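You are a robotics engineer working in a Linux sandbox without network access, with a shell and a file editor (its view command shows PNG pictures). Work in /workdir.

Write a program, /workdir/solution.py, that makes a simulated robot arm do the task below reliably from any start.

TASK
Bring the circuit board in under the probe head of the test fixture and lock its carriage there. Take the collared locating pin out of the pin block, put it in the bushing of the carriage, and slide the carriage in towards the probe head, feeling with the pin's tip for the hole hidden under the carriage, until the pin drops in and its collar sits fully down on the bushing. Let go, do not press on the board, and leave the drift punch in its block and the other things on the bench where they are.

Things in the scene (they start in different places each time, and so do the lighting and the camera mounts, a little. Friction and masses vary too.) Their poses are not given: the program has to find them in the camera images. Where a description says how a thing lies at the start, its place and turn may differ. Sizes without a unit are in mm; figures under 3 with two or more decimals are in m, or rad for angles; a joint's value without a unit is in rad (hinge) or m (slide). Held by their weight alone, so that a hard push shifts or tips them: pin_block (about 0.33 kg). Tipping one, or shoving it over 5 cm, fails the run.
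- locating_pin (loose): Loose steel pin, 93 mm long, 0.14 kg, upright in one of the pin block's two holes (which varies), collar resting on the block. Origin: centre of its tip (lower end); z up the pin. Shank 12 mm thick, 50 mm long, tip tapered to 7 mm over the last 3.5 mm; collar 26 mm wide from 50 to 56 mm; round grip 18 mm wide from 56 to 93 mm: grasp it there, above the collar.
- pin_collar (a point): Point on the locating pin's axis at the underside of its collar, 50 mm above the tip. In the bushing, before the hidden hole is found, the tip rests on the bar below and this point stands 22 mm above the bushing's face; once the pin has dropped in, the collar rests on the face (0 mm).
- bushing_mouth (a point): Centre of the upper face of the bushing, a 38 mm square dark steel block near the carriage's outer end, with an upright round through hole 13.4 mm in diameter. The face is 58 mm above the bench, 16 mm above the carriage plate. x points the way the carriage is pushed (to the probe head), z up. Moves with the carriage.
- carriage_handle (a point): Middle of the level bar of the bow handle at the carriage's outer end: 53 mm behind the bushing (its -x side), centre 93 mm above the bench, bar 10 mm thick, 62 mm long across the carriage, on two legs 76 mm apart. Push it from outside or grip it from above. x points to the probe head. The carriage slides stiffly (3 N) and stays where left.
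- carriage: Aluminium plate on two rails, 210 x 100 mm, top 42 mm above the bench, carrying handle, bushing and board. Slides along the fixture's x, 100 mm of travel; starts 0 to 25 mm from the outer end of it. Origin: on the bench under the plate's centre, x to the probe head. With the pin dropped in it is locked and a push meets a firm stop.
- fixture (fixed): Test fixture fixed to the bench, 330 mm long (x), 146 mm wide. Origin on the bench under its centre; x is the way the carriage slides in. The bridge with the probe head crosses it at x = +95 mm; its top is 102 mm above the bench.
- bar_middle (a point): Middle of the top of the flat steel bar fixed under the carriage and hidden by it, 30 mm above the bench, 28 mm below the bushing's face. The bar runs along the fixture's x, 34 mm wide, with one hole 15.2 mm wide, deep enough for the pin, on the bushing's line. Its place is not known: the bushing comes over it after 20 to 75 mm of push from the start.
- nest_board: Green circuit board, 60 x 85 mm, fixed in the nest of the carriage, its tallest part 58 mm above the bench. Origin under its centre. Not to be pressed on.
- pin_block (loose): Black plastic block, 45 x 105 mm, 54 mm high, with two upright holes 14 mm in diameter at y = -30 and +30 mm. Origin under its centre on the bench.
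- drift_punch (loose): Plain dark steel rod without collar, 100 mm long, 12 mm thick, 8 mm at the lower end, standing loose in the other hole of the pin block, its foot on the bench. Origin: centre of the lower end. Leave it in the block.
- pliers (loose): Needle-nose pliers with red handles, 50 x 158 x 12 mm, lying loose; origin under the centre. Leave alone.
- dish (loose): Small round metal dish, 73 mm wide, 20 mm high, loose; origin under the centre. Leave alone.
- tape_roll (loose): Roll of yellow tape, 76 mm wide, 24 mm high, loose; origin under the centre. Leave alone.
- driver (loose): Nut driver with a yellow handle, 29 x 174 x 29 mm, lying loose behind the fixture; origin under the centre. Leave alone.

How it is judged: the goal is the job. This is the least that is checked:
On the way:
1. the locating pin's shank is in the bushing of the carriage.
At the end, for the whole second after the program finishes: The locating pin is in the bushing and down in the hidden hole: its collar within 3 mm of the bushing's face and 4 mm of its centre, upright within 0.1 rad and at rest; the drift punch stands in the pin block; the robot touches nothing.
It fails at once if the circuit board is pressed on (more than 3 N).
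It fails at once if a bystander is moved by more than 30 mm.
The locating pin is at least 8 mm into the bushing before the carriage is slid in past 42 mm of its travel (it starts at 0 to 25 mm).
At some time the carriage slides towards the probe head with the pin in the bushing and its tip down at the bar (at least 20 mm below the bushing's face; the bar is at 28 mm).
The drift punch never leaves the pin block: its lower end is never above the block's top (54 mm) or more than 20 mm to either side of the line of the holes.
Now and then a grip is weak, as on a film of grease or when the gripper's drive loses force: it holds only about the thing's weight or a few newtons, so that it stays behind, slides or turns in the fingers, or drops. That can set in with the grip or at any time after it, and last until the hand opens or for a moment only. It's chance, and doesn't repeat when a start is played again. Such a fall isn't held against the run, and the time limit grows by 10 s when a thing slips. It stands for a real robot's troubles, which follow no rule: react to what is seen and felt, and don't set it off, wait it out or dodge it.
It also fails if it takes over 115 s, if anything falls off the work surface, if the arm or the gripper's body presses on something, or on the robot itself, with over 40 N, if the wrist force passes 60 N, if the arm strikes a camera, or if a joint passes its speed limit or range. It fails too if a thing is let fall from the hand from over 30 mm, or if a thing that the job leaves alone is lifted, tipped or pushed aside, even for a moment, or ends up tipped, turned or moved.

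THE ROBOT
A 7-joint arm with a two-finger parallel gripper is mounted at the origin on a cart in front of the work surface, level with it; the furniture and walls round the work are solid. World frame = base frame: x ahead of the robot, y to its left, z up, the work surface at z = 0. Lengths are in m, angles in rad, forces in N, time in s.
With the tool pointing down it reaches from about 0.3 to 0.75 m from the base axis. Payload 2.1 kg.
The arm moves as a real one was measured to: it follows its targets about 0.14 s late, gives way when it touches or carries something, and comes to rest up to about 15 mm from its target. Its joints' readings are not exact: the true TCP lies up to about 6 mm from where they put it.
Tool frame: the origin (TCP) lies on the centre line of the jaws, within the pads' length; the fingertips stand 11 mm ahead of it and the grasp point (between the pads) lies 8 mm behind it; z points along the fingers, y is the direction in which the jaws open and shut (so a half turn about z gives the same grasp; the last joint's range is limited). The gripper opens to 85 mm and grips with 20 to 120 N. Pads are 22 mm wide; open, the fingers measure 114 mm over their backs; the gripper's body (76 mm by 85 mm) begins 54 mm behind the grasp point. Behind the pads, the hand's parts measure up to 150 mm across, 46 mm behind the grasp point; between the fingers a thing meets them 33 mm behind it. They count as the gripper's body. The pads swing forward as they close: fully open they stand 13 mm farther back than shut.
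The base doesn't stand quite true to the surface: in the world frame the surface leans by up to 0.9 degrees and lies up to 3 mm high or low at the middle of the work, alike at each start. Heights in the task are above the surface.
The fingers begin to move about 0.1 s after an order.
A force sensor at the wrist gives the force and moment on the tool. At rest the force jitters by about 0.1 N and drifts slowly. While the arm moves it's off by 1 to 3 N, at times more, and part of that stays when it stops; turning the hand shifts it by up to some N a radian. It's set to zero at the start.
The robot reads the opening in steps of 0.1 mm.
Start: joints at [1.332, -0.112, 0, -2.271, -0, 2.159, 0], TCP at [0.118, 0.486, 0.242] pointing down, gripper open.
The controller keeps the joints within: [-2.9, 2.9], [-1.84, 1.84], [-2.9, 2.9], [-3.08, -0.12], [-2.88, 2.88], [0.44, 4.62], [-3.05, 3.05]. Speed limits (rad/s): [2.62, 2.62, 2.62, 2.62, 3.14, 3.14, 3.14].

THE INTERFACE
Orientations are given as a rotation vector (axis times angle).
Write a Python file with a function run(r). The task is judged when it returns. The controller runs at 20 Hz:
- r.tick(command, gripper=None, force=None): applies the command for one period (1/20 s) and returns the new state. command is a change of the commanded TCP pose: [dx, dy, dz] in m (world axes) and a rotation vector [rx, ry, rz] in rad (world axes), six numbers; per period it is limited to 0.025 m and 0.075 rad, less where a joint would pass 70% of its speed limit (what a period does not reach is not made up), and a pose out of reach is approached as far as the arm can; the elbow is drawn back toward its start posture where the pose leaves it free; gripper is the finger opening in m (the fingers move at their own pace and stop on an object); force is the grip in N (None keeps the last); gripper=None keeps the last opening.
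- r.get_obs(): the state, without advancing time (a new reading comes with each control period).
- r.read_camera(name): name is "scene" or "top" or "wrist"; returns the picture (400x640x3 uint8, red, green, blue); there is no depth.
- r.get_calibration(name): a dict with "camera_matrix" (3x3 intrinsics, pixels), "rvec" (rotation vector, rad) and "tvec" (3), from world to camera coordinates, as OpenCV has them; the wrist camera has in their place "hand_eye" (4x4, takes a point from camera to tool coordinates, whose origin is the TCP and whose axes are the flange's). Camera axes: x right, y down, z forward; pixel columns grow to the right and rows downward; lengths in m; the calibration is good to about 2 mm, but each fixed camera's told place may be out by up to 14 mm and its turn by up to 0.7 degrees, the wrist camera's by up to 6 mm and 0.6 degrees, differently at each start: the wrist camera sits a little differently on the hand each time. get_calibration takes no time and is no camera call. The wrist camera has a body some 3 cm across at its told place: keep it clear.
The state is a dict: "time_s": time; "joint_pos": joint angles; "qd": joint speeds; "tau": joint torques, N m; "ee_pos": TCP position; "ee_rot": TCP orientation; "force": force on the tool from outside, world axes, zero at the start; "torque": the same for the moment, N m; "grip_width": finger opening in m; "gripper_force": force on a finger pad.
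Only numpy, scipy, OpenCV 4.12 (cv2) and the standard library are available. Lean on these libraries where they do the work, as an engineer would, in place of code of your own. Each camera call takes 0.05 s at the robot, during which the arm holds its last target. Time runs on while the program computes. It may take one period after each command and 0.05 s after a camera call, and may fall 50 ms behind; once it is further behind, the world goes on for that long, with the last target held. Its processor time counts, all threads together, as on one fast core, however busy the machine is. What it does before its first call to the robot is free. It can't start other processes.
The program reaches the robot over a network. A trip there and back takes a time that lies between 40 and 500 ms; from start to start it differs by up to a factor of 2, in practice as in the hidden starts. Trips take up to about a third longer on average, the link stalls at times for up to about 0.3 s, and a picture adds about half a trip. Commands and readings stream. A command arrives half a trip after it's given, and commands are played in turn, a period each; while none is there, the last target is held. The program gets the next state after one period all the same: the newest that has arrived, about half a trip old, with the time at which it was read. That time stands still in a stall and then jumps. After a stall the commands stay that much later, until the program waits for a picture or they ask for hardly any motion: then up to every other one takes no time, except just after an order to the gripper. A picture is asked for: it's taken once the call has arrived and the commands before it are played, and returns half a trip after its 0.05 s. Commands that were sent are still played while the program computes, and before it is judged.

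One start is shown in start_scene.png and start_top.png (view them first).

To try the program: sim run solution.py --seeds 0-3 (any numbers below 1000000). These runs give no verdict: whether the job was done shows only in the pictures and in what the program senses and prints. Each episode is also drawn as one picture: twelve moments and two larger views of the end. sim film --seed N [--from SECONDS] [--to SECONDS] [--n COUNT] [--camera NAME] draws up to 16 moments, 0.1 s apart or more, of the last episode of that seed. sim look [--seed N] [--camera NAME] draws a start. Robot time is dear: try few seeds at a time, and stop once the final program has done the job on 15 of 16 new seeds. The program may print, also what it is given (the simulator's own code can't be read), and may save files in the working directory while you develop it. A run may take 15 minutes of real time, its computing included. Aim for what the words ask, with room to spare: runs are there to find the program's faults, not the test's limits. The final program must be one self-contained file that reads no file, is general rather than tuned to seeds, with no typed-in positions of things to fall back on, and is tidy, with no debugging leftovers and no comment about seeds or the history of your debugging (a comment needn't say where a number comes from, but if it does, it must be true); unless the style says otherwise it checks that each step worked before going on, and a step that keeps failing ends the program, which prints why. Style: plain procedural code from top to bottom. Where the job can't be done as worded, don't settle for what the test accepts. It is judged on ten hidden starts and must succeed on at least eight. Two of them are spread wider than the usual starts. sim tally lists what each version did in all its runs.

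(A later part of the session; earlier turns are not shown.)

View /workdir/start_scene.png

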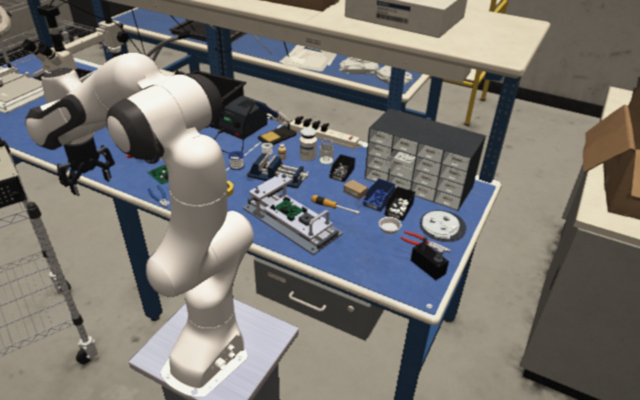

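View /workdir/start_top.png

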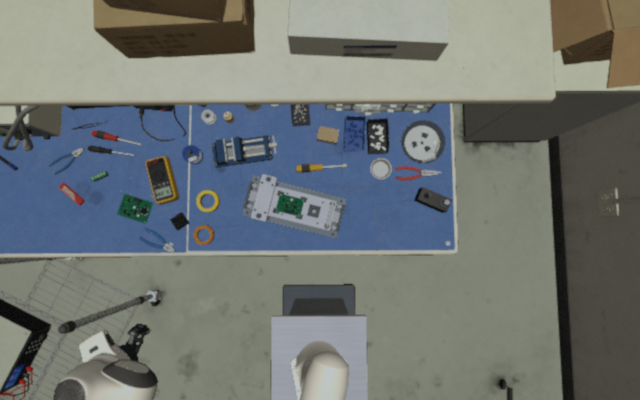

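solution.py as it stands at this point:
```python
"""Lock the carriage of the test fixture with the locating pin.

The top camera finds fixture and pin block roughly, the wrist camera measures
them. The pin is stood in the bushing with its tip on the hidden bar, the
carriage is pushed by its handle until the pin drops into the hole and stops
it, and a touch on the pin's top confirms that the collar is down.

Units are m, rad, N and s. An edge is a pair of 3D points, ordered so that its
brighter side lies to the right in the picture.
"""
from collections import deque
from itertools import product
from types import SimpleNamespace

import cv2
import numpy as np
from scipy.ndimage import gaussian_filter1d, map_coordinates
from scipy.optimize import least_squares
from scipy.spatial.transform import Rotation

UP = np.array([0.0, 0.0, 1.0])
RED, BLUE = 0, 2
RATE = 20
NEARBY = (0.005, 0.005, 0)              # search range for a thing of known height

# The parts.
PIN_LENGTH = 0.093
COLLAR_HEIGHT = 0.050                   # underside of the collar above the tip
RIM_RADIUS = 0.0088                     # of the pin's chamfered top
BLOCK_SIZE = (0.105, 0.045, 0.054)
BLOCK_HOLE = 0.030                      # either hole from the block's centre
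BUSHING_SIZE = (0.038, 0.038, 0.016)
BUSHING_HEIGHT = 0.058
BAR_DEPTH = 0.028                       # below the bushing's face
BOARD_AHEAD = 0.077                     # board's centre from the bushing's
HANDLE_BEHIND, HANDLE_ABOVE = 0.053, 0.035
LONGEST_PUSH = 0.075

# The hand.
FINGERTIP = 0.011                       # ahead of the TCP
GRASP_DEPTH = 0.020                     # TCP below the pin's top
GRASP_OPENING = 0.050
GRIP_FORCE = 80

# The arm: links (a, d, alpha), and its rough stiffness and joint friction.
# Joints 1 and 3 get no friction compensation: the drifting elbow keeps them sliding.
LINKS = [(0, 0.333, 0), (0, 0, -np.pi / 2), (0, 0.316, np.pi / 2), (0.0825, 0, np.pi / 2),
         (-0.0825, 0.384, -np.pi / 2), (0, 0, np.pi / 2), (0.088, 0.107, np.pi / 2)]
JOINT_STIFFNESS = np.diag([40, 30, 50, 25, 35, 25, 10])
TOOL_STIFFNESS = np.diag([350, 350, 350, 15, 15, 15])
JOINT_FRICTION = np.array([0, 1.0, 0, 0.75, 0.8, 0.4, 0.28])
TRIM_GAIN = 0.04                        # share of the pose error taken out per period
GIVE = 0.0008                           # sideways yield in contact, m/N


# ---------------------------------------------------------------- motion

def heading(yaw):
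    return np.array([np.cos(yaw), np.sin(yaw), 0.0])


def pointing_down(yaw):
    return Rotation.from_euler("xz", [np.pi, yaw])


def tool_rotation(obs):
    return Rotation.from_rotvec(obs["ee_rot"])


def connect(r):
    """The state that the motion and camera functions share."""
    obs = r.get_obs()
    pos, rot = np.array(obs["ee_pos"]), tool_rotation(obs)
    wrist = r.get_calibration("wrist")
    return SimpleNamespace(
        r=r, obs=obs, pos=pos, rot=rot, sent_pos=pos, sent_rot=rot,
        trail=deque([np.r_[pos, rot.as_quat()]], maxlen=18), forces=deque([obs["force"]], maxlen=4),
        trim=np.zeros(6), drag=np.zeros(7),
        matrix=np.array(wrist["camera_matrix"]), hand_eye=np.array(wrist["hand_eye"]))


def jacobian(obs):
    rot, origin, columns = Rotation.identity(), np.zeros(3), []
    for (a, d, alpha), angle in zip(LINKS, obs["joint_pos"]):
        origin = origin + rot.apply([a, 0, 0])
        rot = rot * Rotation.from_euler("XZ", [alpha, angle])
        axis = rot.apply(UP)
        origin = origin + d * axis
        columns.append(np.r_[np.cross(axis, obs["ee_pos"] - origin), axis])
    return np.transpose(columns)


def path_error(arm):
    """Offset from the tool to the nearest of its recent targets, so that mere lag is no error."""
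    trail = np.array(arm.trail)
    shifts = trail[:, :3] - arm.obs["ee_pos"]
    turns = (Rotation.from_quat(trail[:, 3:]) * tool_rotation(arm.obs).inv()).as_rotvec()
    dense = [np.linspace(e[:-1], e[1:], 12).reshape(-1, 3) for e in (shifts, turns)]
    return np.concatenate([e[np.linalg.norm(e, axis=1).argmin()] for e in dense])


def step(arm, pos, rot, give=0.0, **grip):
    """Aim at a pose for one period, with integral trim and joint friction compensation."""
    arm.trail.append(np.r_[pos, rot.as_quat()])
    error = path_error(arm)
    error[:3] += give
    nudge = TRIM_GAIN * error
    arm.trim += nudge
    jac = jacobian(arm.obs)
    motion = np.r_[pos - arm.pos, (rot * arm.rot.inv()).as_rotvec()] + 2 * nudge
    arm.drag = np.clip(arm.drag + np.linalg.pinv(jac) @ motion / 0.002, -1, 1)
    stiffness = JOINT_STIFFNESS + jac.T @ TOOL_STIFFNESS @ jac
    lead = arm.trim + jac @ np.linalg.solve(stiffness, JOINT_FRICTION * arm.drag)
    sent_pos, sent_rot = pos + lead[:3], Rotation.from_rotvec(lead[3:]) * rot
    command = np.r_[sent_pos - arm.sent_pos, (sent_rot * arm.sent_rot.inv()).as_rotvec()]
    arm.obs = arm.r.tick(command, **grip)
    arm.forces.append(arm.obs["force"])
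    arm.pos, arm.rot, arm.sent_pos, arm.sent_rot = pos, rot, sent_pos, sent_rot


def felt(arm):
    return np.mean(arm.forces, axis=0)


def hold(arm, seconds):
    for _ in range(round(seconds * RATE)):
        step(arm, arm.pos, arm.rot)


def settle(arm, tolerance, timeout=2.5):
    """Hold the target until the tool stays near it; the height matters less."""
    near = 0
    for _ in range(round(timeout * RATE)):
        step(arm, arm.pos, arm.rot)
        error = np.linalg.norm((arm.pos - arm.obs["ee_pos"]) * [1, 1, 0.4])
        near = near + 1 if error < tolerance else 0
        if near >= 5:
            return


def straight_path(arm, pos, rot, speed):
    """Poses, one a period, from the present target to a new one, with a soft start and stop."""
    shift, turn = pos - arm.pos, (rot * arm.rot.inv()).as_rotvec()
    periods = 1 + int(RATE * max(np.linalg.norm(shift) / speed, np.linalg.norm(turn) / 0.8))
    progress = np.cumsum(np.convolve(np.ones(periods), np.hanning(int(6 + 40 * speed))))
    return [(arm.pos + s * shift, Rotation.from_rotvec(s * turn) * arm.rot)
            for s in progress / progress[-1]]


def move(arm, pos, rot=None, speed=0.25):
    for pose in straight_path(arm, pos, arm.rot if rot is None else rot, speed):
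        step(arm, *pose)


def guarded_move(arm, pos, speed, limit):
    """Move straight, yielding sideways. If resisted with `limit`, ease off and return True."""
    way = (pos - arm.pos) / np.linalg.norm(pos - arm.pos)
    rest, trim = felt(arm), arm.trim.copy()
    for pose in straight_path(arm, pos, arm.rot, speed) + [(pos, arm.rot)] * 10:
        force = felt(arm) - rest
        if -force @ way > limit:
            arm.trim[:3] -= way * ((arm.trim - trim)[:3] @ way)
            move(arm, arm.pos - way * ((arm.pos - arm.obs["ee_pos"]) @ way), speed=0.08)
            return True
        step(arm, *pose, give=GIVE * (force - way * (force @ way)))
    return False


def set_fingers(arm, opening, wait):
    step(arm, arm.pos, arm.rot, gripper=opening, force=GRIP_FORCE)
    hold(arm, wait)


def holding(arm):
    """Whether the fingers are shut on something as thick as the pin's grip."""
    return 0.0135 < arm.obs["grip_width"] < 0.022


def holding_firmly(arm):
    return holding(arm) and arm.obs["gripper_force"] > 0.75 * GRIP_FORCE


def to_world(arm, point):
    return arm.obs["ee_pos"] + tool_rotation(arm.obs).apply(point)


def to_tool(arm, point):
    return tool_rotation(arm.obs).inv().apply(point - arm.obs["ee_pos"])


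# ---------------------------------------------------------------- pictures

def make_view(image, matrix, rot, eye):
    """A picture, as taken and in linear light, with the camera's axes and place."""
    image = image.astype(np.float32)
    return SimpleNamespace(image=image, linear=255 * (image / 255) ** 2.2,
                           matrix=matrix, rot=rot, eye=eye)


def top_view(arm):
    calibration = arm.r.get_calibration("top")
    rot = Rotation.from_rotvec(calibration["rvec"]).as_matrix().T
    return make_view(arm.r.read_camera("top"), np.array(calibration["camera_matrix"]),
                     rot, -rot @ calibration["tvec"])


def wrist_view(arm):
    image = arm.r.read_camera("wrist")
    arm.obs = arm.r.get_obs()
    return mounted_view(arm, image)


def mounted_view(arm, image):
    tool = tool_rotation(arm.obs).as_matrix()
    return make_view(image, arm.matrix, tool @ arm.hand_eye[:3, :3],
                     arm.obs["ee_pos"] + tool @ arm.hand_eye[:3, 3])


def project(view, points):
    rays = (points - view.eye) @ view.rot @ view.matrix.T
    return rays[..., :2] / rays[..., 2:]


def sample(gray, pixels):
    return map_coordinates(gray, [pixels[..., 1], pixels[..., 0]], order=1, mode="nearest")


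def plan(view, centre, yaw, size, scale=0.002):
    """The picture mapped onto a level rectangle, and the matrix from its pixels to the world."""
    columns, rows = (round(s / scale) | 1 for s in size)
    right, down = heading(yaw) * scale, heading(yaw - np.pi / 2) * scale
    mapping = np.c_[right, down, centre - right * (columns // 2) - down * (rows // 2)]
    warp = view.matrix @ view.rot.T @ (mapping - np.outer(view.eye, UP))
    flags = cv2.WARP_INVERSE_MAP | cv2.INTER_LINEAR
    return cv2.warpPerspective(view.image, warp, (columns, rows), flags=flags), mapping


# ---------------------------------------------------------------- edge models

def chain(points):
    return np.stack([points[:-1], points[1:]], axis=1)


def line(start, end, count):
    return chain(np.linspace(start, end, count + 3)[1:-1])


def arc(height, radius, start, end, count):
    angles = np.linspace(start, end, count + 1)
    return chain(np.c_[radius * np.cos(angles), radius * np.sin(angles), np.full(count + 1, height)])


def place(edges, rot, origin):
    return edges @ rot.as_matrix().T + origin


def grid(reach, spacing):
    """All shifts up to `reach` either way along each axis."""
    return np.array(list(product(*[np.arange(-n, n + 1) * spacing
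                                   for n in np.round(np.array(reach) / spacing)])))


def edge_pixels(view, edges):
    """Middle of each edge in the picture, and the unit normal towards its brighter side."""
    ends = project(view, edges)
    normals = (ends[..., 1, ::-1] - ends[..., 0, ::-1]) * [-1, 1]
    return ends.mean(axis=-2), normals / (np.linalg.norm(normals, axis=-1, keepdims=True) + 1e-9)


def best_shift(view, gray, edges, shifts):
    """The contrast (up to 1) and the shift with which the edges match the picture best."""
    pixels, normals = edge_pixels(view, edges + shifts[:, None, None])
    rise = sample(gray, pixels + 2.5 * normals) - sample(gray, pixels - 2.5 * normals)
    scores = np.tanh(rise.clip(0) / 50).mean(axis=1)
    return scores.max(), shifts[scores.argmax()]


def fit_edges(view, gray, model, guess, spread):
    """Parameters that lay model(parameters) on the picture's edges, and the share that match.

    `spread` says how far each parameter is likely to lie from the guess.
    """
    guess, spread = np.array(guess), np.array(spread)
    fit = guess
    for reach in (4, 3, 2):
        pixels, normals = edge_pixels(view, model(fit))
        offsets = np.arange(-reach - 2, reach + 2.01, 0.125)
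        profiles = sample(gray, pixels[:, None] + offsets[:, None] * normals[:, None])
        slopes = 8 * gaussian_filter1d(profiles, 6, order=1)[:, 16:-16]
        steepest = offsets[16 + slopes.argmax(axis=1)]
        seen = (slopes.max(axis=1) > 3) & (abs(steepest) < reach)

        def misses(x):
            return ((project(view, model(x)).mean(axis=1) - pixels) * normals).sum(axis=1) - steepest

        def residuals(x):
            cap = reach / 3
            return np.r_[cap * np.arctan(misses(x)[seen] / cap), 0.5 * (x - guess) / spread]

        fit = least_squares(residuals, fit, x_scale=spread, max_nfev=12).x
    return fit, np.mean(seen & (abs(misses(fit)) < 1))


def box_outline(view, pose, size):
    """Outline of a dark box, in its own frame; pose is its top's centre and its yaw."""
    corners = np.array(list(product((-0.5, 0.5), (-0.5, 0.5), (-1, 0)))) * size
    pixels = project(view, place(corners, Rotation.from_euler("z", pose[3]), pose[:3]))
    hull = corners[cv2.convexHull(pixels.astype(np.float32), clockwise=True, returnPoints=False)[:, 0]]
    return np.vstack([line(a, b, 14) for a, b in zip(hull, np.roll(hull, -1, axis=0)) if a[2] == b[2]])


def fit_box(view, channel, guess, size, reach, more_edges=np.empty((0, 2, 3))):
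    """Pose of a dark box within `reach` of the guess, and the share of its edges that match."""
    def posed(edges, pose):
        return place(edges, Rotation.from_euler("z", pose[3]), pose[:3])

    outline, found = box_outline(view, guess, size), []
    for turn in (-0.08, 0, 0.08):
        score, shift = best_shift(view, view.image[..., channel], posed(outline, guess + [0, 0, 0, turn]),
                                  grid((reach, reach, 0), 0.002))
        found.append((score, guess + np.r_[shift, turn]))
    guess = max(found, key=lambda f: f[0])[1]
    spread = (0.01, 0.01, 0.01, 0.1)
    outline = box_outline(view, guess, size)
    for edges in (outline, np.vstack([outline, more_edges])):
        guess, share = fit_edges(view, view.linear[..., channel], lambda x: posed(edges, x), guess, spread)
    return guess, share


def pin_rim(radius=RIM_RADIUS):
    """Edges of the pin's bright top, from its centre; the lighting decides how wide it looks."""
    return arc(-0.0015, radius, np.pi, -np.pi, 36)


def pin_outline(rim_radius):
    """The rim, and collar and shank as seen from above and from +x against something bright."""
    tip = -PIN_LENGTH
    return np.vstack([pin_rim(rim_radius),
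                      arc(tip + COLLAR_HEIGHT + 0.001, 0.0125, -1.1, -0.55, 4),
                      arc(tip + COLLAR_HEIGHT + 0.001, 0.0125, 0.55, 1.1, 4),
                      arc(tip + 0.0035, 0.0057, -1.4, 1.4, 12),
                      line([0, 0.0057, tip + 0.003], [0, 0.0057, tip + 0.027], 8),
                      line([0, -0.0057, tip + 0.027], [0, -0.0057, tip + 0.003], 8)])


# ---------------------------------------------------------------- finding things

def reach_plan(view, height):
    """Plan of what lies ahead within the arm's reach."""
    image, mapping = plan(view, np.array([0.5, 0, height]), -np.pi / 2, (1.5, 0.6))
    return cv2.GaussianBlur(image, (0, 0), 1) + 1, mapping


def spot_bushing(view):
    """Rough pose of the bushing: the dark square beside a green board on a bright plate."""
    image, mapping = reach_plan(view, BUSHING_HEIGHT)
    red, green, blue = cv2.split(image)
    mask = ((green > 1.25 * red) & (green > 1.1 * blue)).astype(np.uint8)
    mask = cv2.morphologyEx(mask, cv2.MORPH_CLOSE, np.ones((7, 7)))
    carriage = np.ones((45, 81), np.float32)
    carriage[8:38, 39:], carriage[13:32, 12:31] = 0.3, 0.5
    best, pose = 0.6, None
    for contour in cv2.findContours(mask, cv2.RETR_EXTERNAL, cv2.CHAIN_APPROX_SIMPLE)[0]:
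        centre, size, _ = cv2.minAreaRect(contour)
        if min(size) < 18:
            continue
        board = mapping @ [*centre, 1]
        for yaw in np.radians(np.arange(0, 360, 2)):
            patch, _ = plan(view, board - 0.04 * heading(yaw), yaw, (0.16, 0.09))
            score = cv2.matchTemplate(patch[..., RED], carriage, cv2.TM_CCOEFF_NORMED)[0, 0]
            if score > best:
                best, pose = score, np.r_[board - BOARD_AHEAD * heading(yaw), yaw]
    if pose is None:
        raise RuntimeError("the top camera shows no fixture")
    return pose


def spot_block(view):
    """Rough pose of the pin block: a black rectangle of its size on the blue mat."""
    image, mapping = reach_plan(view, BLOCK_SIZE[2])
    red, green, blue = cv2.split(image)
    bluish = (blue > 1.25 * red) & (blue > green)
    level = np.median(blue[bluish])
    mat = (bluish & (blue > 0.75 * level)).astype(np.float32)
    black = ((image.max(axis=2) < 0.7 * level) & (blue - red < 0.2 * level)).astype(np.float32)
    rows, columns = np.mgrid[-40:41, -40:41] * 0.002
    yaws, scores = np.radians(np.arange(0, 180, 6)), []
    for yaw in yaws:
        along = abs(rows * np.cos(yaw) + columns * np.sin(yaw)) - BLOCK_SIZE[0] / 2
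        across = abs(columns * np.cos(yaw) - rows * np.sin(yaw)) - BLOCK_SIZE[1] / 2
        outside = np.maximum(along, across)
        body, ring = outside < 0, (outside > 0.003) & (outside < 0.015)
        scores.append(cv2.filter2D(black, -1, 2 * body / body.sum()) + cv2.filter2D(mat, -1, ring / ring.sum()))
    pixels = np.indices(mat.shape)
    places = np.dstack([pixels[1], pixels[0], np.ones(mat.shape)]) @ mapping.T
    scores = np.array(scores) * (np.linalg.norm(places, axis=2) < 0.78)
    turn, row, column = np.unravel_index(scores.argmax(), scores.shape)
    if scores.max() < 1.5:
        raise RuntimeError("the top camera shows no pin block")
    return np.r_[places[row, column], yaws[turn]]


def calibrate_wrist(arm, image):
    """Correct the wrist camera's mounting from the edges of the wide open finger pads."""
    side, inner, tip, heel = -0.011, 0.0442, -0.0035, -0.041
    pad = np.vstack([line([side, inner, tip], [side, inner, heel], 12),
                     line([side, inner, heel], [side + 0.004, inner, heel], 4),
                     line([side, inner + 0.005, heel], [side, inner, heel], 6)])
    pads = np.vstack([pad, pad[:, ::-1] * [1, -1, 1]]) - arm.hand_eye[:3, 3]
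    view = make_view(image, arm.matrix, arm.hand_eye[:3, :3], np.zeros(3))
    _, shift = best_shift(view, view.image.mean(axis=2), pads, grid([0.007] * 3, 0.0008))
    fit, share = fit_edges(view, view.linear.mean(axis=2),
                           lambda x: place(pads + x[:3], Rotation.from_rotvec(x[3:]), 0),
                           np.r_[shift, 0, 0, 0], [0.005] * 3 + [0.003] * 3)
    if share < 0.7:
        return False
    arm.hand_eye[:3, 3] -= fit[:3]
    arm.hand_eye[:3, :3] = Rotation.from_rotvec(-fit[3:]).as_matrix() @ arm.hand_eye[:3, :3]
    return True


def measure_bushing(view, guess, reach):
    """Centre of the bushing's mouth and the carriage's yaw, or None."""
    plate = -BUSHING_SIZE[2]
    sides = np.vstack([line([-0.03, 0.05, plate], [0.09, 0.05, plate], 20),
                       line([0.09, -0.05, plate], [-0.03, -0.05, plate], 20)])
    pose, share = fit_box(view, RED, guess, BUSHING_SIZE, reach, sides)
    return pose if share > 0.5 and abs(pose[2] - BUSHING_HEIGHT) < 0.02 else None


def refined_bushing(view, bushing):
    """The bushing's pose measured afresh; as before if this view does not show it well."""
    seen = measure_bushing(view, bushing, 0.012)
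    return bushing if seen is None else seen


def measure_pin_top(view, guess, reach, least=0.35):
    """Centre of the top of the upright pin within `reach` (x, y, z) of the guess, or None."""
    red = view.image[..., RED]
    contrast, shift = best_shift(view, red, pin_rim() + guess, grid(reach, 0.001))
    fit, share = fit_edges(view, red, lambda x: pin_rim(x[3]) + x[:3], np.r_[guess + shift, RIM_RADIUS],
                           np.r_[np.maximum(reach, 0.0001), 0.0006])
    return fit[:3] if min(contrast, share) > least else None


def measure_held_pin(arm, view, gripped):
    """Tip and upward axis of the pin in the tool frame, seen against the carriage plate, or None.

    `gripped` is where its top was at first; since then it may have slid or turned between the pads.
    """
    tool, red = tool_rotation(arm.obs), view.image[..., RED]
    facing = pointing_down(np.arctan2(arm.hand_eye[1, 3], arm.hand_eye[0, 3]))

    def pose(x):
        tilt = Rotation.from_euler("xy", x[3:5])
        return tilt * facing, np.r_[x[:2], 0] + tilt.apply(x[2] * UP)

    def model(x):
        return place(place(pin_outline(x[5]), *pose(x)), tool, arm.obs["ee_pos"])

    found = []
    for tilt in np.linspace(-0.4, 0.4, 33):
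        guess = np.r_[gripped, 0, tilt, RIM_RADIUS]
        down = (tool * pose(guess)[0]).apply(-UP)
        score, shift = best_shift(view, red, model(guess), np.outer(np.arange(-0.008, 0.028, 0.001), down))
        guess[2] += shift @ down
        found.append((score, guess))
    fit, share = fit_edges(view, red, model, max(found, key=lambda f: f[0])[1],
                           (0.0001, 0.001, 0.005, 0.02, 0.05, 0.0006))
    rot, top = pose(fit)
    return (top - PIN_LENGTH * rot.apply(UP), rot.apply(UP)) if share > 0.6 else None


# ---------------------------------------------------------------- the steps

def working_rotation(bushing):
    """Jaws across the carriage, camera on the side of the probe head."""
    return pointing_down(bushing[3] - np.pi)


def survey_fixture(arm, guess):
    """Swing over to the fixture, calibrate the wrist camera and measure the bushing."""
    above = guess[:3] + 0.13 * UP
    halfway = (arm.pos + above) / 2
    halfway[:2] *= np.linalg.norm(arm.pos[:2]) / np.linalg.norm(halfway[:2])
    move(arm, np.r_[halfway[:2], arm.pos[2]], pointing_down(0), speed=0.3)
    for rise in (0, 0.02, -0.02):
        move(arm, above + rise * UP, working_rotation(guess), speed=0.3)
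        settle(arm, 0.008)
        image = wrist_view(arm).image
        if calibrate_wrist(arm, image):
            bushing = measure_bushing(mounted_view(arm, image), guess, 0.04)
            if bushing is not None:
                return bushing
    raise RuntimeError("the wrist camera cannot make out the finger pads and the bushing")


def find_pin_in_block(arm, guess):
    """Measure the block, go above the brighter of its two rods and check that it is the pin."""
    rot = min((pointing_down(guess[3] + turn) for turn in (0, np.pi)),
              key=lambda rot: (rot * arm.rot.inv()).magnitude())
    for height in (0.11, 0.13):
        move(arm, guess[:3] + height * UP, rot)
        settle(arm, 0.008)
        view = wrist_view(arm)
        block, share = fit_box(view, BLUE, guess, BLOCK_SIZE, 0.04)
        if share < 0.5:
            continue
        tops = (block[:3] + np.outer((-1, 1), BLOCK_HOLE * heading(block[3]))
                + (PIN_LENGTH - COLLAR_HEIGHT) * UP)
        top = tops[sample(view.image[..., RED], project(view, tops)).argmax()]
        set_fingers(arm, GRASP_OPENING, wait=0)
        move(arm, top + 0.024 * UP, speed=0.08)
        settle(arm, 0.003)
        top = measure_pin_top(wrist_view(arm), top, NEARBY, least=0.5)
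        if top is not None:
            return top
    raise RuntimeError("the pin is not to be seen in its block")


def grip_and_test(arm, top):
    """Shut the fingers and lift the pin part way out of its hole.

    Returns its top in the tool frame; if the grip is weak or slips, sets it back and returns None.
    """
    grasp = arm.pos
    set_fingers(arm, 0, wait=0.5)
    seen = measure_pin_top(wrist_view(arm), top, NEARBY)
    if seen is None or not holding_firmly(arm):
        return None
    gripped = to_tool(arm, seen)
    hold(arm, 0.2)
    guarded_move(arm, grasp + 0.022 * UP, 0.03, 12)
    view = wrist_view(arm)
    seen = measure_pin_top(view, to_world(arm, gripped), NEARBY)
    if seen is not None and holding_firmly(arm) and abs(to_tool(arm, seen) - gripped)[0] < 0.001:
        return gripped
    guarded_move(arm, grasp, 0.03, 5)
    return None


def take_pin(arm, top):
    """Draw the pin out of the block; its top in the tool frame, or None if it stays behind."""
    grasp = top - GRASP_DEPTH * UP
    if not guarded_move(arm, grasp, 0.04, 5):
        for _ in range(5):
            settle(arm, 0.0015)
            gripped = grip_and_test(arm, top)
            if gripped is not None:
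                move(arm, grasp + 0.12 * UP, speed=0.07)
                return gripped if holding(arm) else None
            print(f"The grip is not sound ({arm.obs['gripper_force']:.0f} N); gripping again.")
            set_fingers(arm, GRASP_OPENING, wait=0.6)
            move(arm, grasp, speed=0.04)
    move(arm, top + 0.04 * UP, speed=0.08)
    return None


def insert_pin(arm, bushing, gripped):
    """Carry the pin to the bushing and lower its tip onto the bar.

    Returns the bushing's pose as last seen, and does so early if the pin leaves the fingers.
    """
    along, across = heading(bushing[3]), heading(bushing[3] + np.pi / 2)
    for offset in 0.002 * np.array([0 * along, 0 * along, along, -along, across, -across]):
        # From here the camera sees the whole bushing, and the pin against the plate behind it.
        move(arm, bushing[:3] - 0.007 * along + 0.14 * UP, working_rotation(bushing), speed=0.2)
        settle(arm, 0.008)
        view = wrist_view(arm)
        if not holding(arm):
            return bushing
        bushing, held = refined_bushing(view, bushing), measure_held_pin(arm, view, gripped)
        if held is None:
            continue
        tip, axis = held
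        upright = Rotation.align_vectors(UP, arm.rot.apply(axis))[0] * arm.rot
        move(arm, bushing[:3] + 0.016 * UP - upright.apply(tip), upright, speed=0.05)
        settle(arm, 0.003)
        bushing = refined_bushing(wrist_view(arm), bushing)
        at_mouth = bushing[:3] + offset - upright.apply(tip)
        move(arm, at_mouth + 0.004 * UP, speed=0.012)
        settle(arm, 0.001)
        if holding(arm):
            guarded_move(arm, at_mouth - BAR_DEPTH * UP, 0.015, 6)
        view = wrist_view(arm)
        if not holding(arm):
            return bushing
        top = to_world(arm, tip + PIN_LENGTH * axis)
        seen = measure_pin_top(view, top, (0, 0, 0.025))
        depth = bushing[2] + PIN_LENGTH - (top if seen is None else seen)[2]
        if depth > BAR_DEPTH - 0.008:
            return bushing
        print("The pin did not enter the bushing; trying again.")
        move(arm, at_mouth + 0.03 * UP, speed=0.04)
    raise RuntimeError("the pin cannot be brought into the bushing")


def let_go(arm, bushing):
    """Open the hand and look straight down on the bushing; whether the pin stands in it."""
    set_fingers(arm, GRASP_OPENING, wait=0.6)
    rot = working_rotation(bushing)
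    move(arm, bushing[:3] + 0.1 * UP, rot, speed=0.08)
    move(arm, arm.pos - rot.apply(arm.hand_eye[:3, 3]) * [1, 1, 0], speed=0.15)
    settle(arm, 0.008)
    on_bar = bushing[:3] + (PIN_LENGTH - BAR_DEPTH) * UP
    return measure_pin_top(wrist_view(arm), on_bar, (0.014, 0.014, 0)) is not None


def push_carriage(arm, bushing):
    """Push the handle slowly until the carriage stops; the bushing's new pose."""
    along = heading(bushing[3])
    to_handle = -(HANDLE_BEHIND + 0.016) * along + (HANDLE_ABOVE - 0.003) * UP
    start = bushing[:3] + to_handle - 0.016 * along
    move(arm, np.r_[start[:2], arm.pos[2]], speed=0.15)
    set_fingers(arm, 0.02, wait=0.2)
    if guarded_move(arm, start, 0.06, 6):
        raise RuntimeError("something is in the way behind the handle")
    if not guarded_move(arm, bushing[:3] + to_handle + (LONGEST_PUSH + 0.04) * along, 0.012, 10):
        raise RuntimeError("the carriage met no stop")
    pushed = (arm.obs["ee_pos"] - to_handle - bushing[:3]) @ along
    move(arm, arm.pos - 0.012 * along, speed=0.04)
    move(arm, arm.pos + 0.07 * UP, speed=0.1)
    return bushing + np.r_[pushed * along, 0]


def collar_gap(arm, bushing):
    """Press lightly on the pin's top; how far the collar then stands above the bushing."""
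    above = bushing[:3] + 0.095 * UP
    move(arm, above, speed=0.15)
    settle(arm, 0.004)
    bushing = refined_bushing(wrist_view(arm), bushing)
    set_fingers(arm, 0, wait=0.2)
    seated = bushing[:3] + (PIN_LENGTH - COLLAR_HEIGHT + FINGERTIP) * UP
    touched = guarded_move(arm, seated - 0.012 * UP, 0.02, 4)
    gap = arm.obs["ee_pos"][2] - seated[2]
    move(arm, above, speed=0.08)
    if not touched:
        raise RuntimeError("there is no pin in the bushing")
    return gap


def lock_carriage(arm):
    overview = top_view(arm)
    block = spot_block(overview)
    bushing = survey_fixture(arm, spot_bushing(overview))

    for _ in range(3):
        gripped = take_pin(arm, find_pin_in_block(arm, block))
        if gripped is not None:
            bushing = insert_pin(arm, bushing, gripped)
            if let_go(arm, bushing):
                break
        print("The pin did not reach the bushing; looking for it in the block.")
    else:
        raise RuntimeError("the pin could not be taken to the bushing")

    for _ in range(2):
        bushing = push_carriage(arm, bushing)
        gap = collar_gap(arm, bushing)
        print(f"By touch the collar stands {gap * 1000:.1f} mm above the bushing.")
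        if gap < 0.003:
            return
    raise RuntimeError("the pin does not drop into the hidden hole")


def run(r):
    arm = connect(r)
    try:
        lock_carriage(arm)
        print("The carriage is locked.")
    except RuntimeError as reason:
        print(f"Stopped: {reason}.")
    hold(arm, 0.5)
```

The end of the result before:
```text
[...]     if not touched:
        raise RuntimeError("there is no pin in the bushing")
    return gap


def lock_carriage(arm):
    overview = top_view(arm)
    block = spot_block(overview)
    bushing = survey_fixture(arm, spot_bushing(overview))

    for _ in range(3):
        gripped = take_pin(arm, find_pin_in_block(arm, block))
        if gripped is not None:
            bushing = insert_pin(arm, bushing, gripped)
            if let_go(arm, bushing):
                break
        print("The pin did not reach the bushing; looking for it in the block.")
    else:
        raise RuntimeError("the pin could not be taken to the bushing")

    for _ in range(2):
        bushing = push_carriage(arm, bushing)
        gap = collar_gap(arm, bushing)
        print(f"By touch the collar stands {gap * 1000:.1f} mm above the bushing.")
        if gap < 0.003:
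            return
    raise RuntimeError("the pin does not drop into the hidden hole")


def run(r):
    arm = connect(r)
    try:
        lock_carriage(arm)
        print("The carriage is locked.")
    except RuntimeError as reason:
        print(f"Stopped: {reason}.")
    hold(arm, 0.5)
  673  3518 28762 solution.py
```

```bash
cd /workdir; sed -i 's/for turn in (-0.08, 0, 0.08):/for turn in np.linspace(-0.16, 0.16, 5):/' solution.py; : > o.txt; for s in 111 121 127-128 139-140 142 145; do sim run solution.py --seeds $s >> o.txt; done; cat o.txt
cat > ends.py <<'E'
import cv2,numpy as np,re
f=re.findall(r'picture: (\S+)',open('o.txt').read());I=[cv2.resize(cv2.imread(x)[675:],None,fx=.8,fy=.8,interpolation=cv2.INTER_AREA) for x in f]
cv2.imwrite('m2.png',np.vstack([np.hstack(I[i:i+2]) for i in range(0,len(I),2)]))
E
python3 ends.py
```

View /workdir/m2.png

```text
seed 111: ran (56.21 s, 1.17 s of it while the program computed)
  peaks (forces smoothed over 0.04 s; joint_speed as a share of its limit): {'wrist_N': 12.49, 'joint_speed': 0.16}
  printed:
    By touch the collar stands 0.1 mm above the bushing.
    The carriage is locked.
seed 111 drawn, picture: /workdir/pics/film_22_111.png
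1 run
seed 121: ran (59.23 s, 1.28 s of it while the program computed)
  peaks (forces smoothed over 0.04 s; joint_speed as a share of its limit): {'wrist_N': 12.51, 'joint_speed': 0.21}
  printed:
    By touch the collar stands 0.1 mm above the bushing.
    The carriage is locked.
seed 121 drawn, picture: /workdir/pics/film_23_121.png
1 run
seed 127: ran (65.28 s, 1.27 s of it while the program computed)
  peaks (forces smoothed over 0.04 s; joint_speed as a share of its limit): {'wrist_N': 14.06, 'joint_speed': 0.14}
  printed:
    The grip is not sound (10 N); gripping again.
    By touch the collar stands 0.1 mm above the bushing.
    The carriage is locked.
seed 128: ran (59.66 s, 1.25 s of it while the program computed)
  peaks (forces smoothed over 0.04 s; joint_speed as a share of its limit): {'wrist_N': 12.77, 'joint_speed': 0.25}
  printed:
    By touch the collar stands 0.1 mm above the bushing.
    The carriage is locked.
seed 127 drawn, picture: /workdir/pics/film_25_127.png
seed 128 drawn, picture: /workdir/pics/film_25_128.png
2 run
seed 139: ran (58.82 s, 1.29 s of it while the program computed)
  peaks (forces smoothed over 0.04 s; joint_speed as a share of its limit): {'wrist_N': 13.26, 'joint_speed': 0.2}
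  printed:
    By touch the collar stands 0.4 mm above the bushing.
    The carriage is locked.
seed 140: ran (58.97 s, 1.32 s of it while the program computed)
  peaks (forces smoothed over 0.04 s; joint_speed as a share of its limit): {'wrist_N': 13.8, 'joint_speed': 0.37}
  printed:
    By touch the collar stands 0.2 mm above the bushing.
    The carriage is locked.
seed 139 drawn, picture: /workdir/pics/film_27_139.png
seed 140 drawn, picture: /workdir/pics/film_27_140.png
2 run
seed 142: ran (62.32 s, 1.21 s of it while the program computed)
  peaks (forces smoothed over 0.04 s; joint_speed as a share of its limit): {'wrist_N': 14.01, 'joint_speed': 0.15}
  printed:
    By touch the collar stands 0.3 mm above the bushing.
    The carriage is locked.
seed 142 drawn, picture: /workdir/pics/film_28_142.png
1 run
seed 145: ran (62.03 s, 1.16 s of it while the program computed)
  peaks (forces smoothed over 0.04 s; joint_speed as a share of its limit): {'wrist_N': 14.38, 'joint_speed': 0.4}
  printed:
    By touch the collar stands 0.2 mm above the bushing.
    The carriage is locked.
seed 145 drawn, picture: /workdir/pics/film_29_145.png
1 run
```

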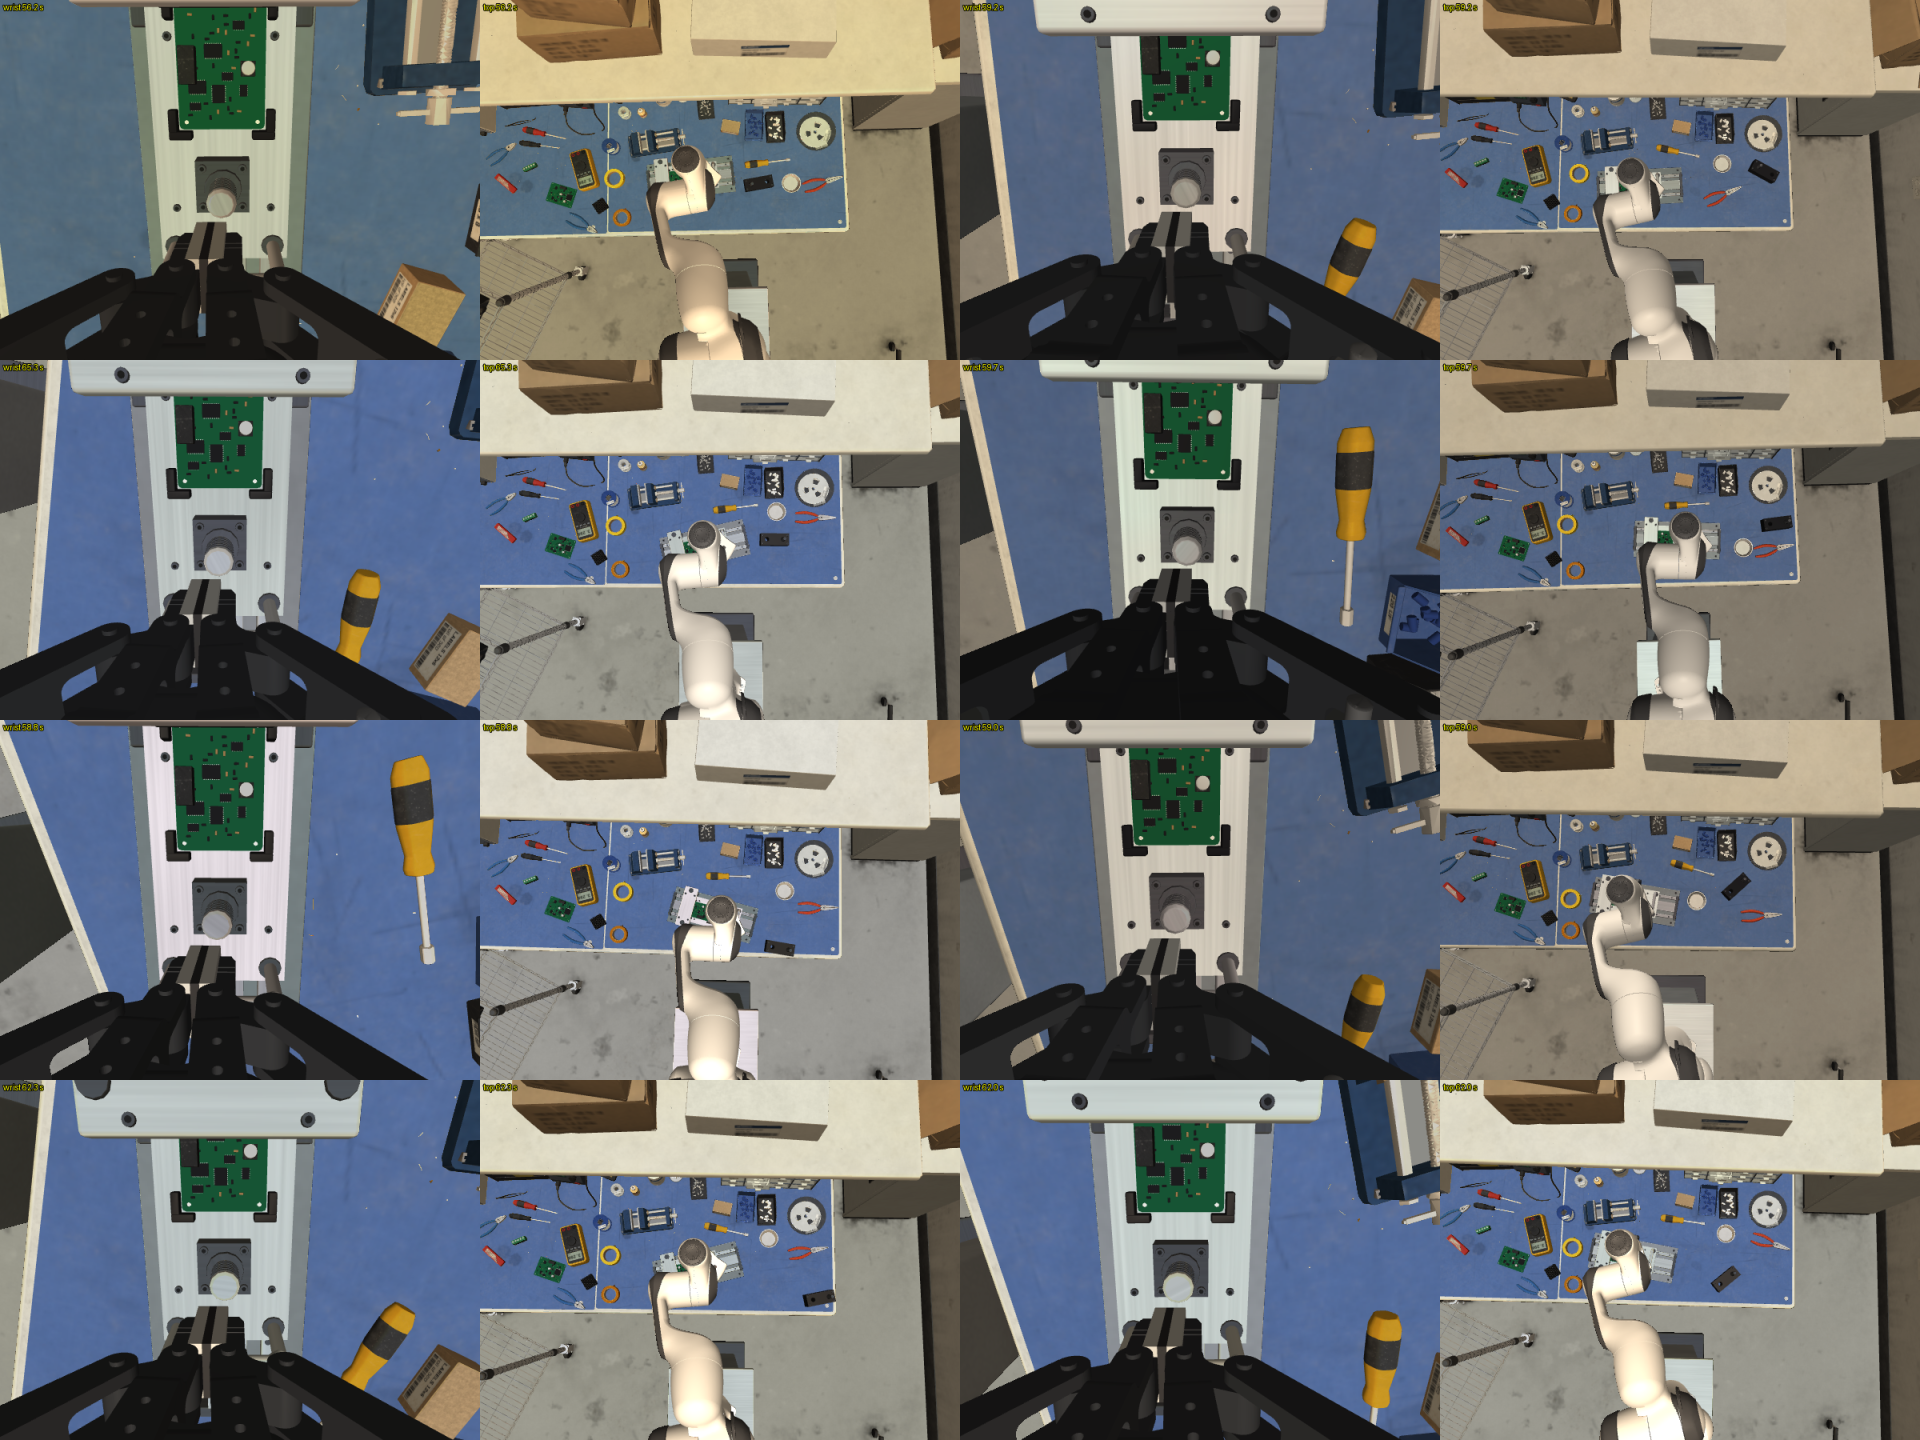

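```bash
cd /workdir; sim run solution.py --seeds 500-507 > o.txt; grep -v drawn o.txt; python3 ends.py; f=$(sim film --seed 111 --from 14 --to 41 --n 16 --camera wrist | grep -o '/workdir\S*png'); cp $f m.png; sim tally | tail -30
```

View /workdir/m2.png

View /workdir/m.png

```text
seed 500: ran (58.73 s, 1.17 s of it while the program computed)
  peaks (forces smoothed over 0.04 s; joint_speed as a share of its limit): {'wrist_N': 13.02, 'joint_speed': 0.26}
  printed:
    By touch the collar stands -0.1 mm above the bushing.
    The carriage is locked.
seed 501: ran (59.44 s, 1.25 s of it while the program computed)
  peaks (forces smoothed over 0.04 s; joint_speed as a share of its limit): {'wrist_N': 14.78, 'joint_speed': 0.15}
  printed:
    By touch the collar stands 0.2 mm above the bushing.
    The carriage is locked.
seed 502: ran (56.6 s, 1.26 s of it while the program computed)
  peaks (forces smoothed over 0.04 s; joint_speed as a share of its limit): {'wrist_N': 14.52, 'joint_speed': 0.26}
  printed:
    By touch the collar stands 0.1 mm above the bushing.
    The carriage is locked.
seed 503: ran (53.68 s, 1.23 s of it while the program computed)
  peaks (forces smoothed over 0.04 s; joint_speed as a share of its limit): {'wrist_N': 13.75, 'joint_speed': 0.24}
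  printed:
    By touch the collar stands 0.4 mm above the bushing.
    The carriage is locked.
seed 504: ran (60.25 s, 1.25 s of it while the program computed)
  peaks (forces smoothed over 0.04 s; joint_speed as a share of its limit): {'wrist_N': 13.95, 'joint_speed': 0.22}
  printed:
    By touch the collar stands 0.2 mm above the bushing.
    The carriage is locked.
seed 505: ran (59.29 s, 1.19 s of it while the program computed)
  peaks (forces smoothed over 0.04 s; joint_speed as a share of its limit): {'wrist_N': 12.7, 'joint_speed': 0.14}
  printed:
    By touch the collar stands 0.3 mm above the bushing.
    The carriage is locked.
seed 506: ran (57.13 s, 1.18 s of it while the program computed)
  peaks (forces smoothed over 0.04 s; joint_speed as a share of its limit): {'wrist_N': 12.46, 'joint_speed': 0.2}
  printed:
    By touch the collar stands 0.3 mm above the bushing.
    The carriage is locked.
seed 507: ran (62.74 s, 1.19 s of it while the program computed)
  peaks (forces smoothed over 0.04 s; joint_speed as a share of its limit): {'wrist_N': 16.25, 'joint_speed': 0.17}
  printed:
    By touch the collar stands 0.3 mm above the bushing.
    The carriage is locked.
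8 run
version 1, probe.py: 3 runs, on seeds 0-2; peak wrist force 0 N, highest fall 0 mm, largest shift of a thing to be left alone 0 mm
version 2, ex1.py: 1 runs, on seeds 0; peak wrist force 2 N, highest fall 0 mm, largest shift of a thing to be left alone 0 mm
version 3, ex2.py: 1 runs, on seeds 0; peak wrist force 14 N, highest fall 6 mm, largest shift of a thing to be left alone 0 mm
version 4, dev.py: 2 runs, on seeds 1-2; peak wrist force 14 N, highest fall 12 mm, largest shift of a thing to be left alone 0 mm
version 5, dev.py: 4 runs, on seeds 2-5; peak wrist force 14 N, highest fall 7 mm, largest shift of a thing to be left alone 0 mm
version 6, dev.py: 8 runs, on seeds 6-13; peak wrist force 14 N, highest fall 7 mm, largest shift of a thing to be left alone 0 mm
version 7, dev_inj1.py: 1 runs, on seeds 14; peak wrist force 14 N, highest fall 5 mm, largest shift of a thing to be left alone 0 mm
version 8, dev_inj2.py: 1 runs, on seeds 15; peak wrist force 15 N, highest fall 8 mm, largest shift of a thing to be left alone 0 mm
version 9, solution.py as it stands: 16 runs, on seeds 111,121,127-128,139-140,142,145,500-507; peak wrist force 16 N, highest fall 8 mm, largest shift of a thing to be left alone 0 mm
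```

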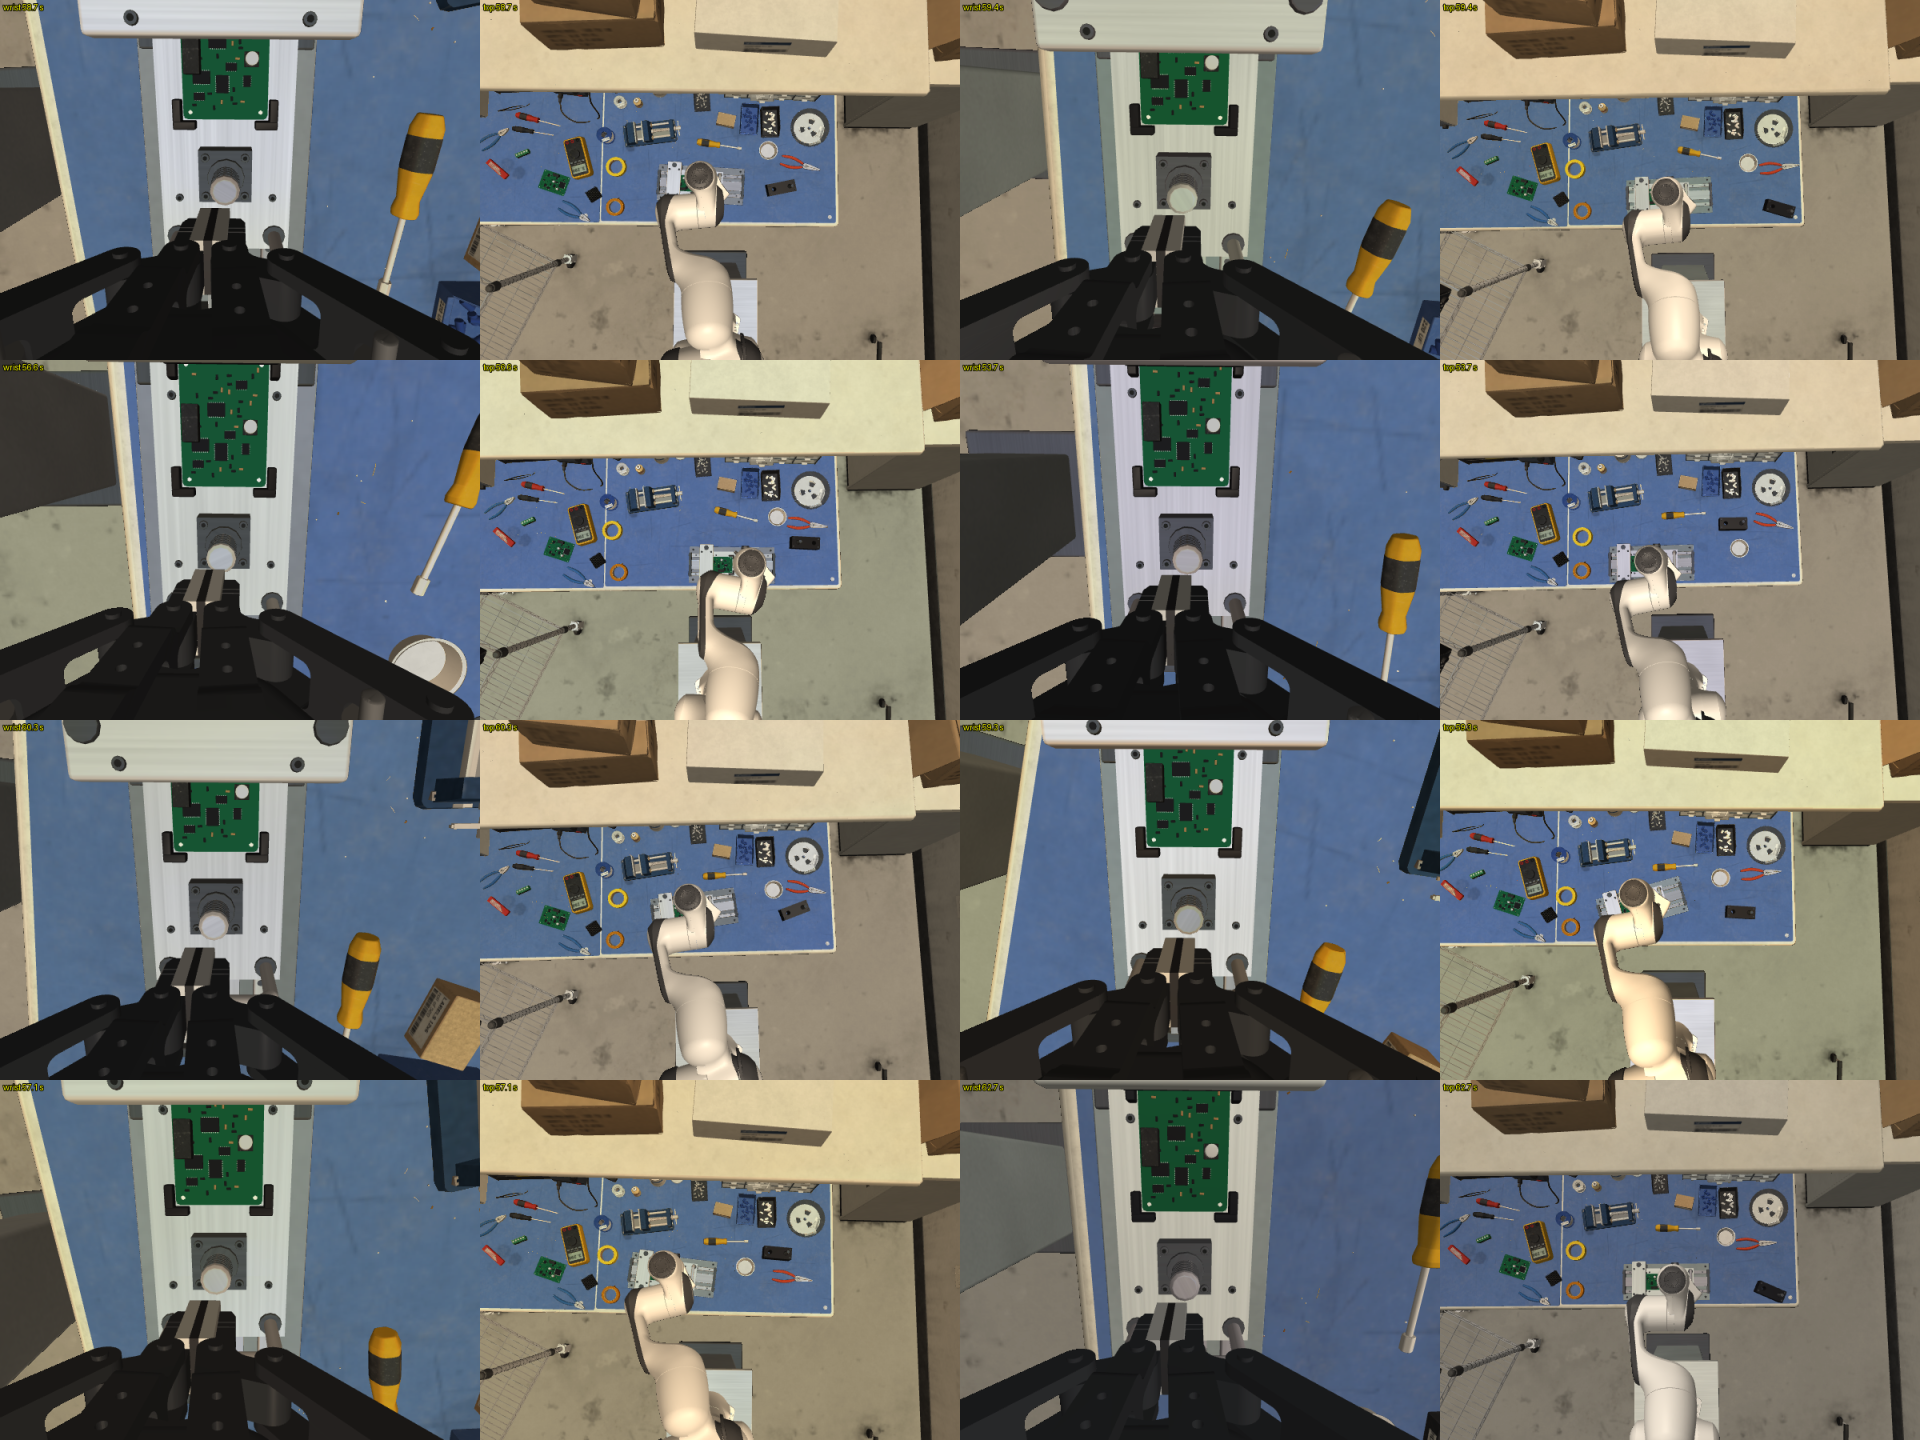

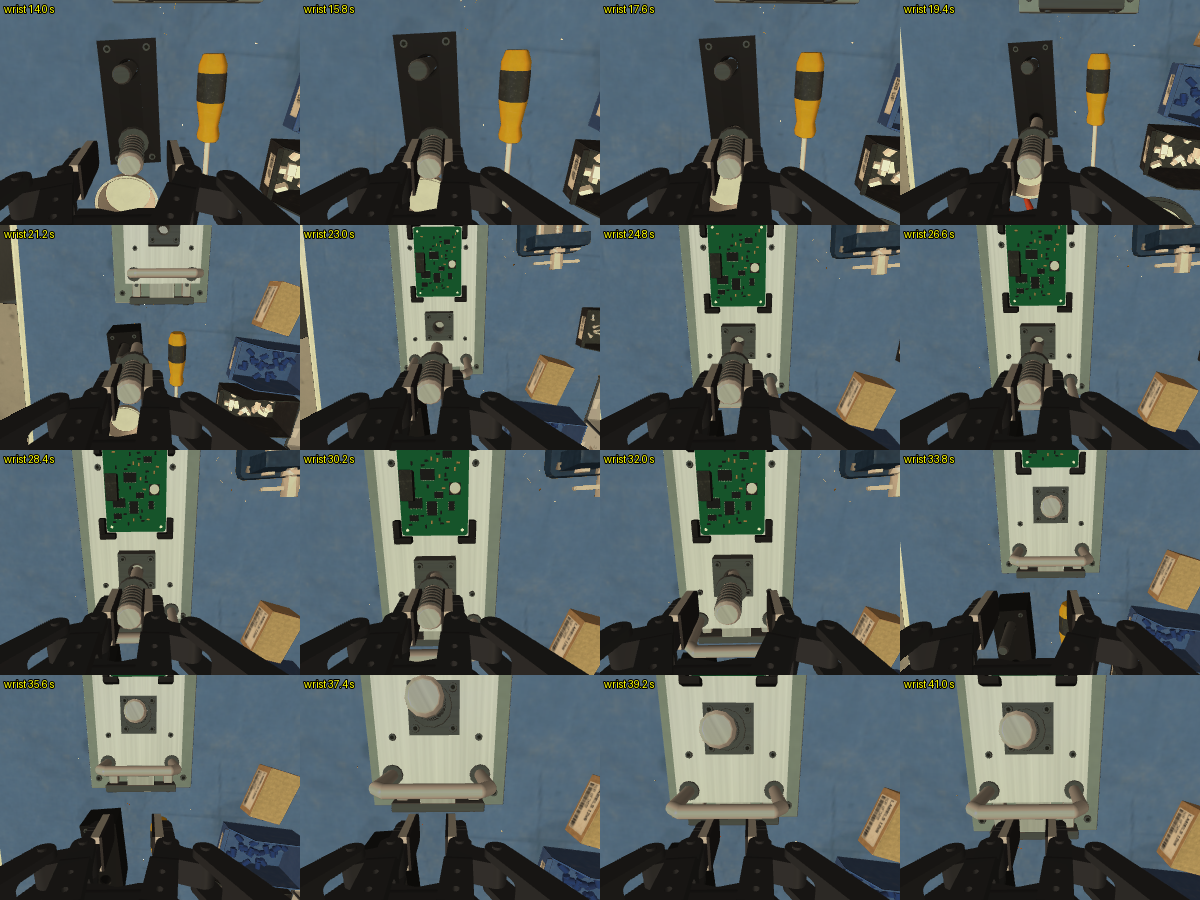

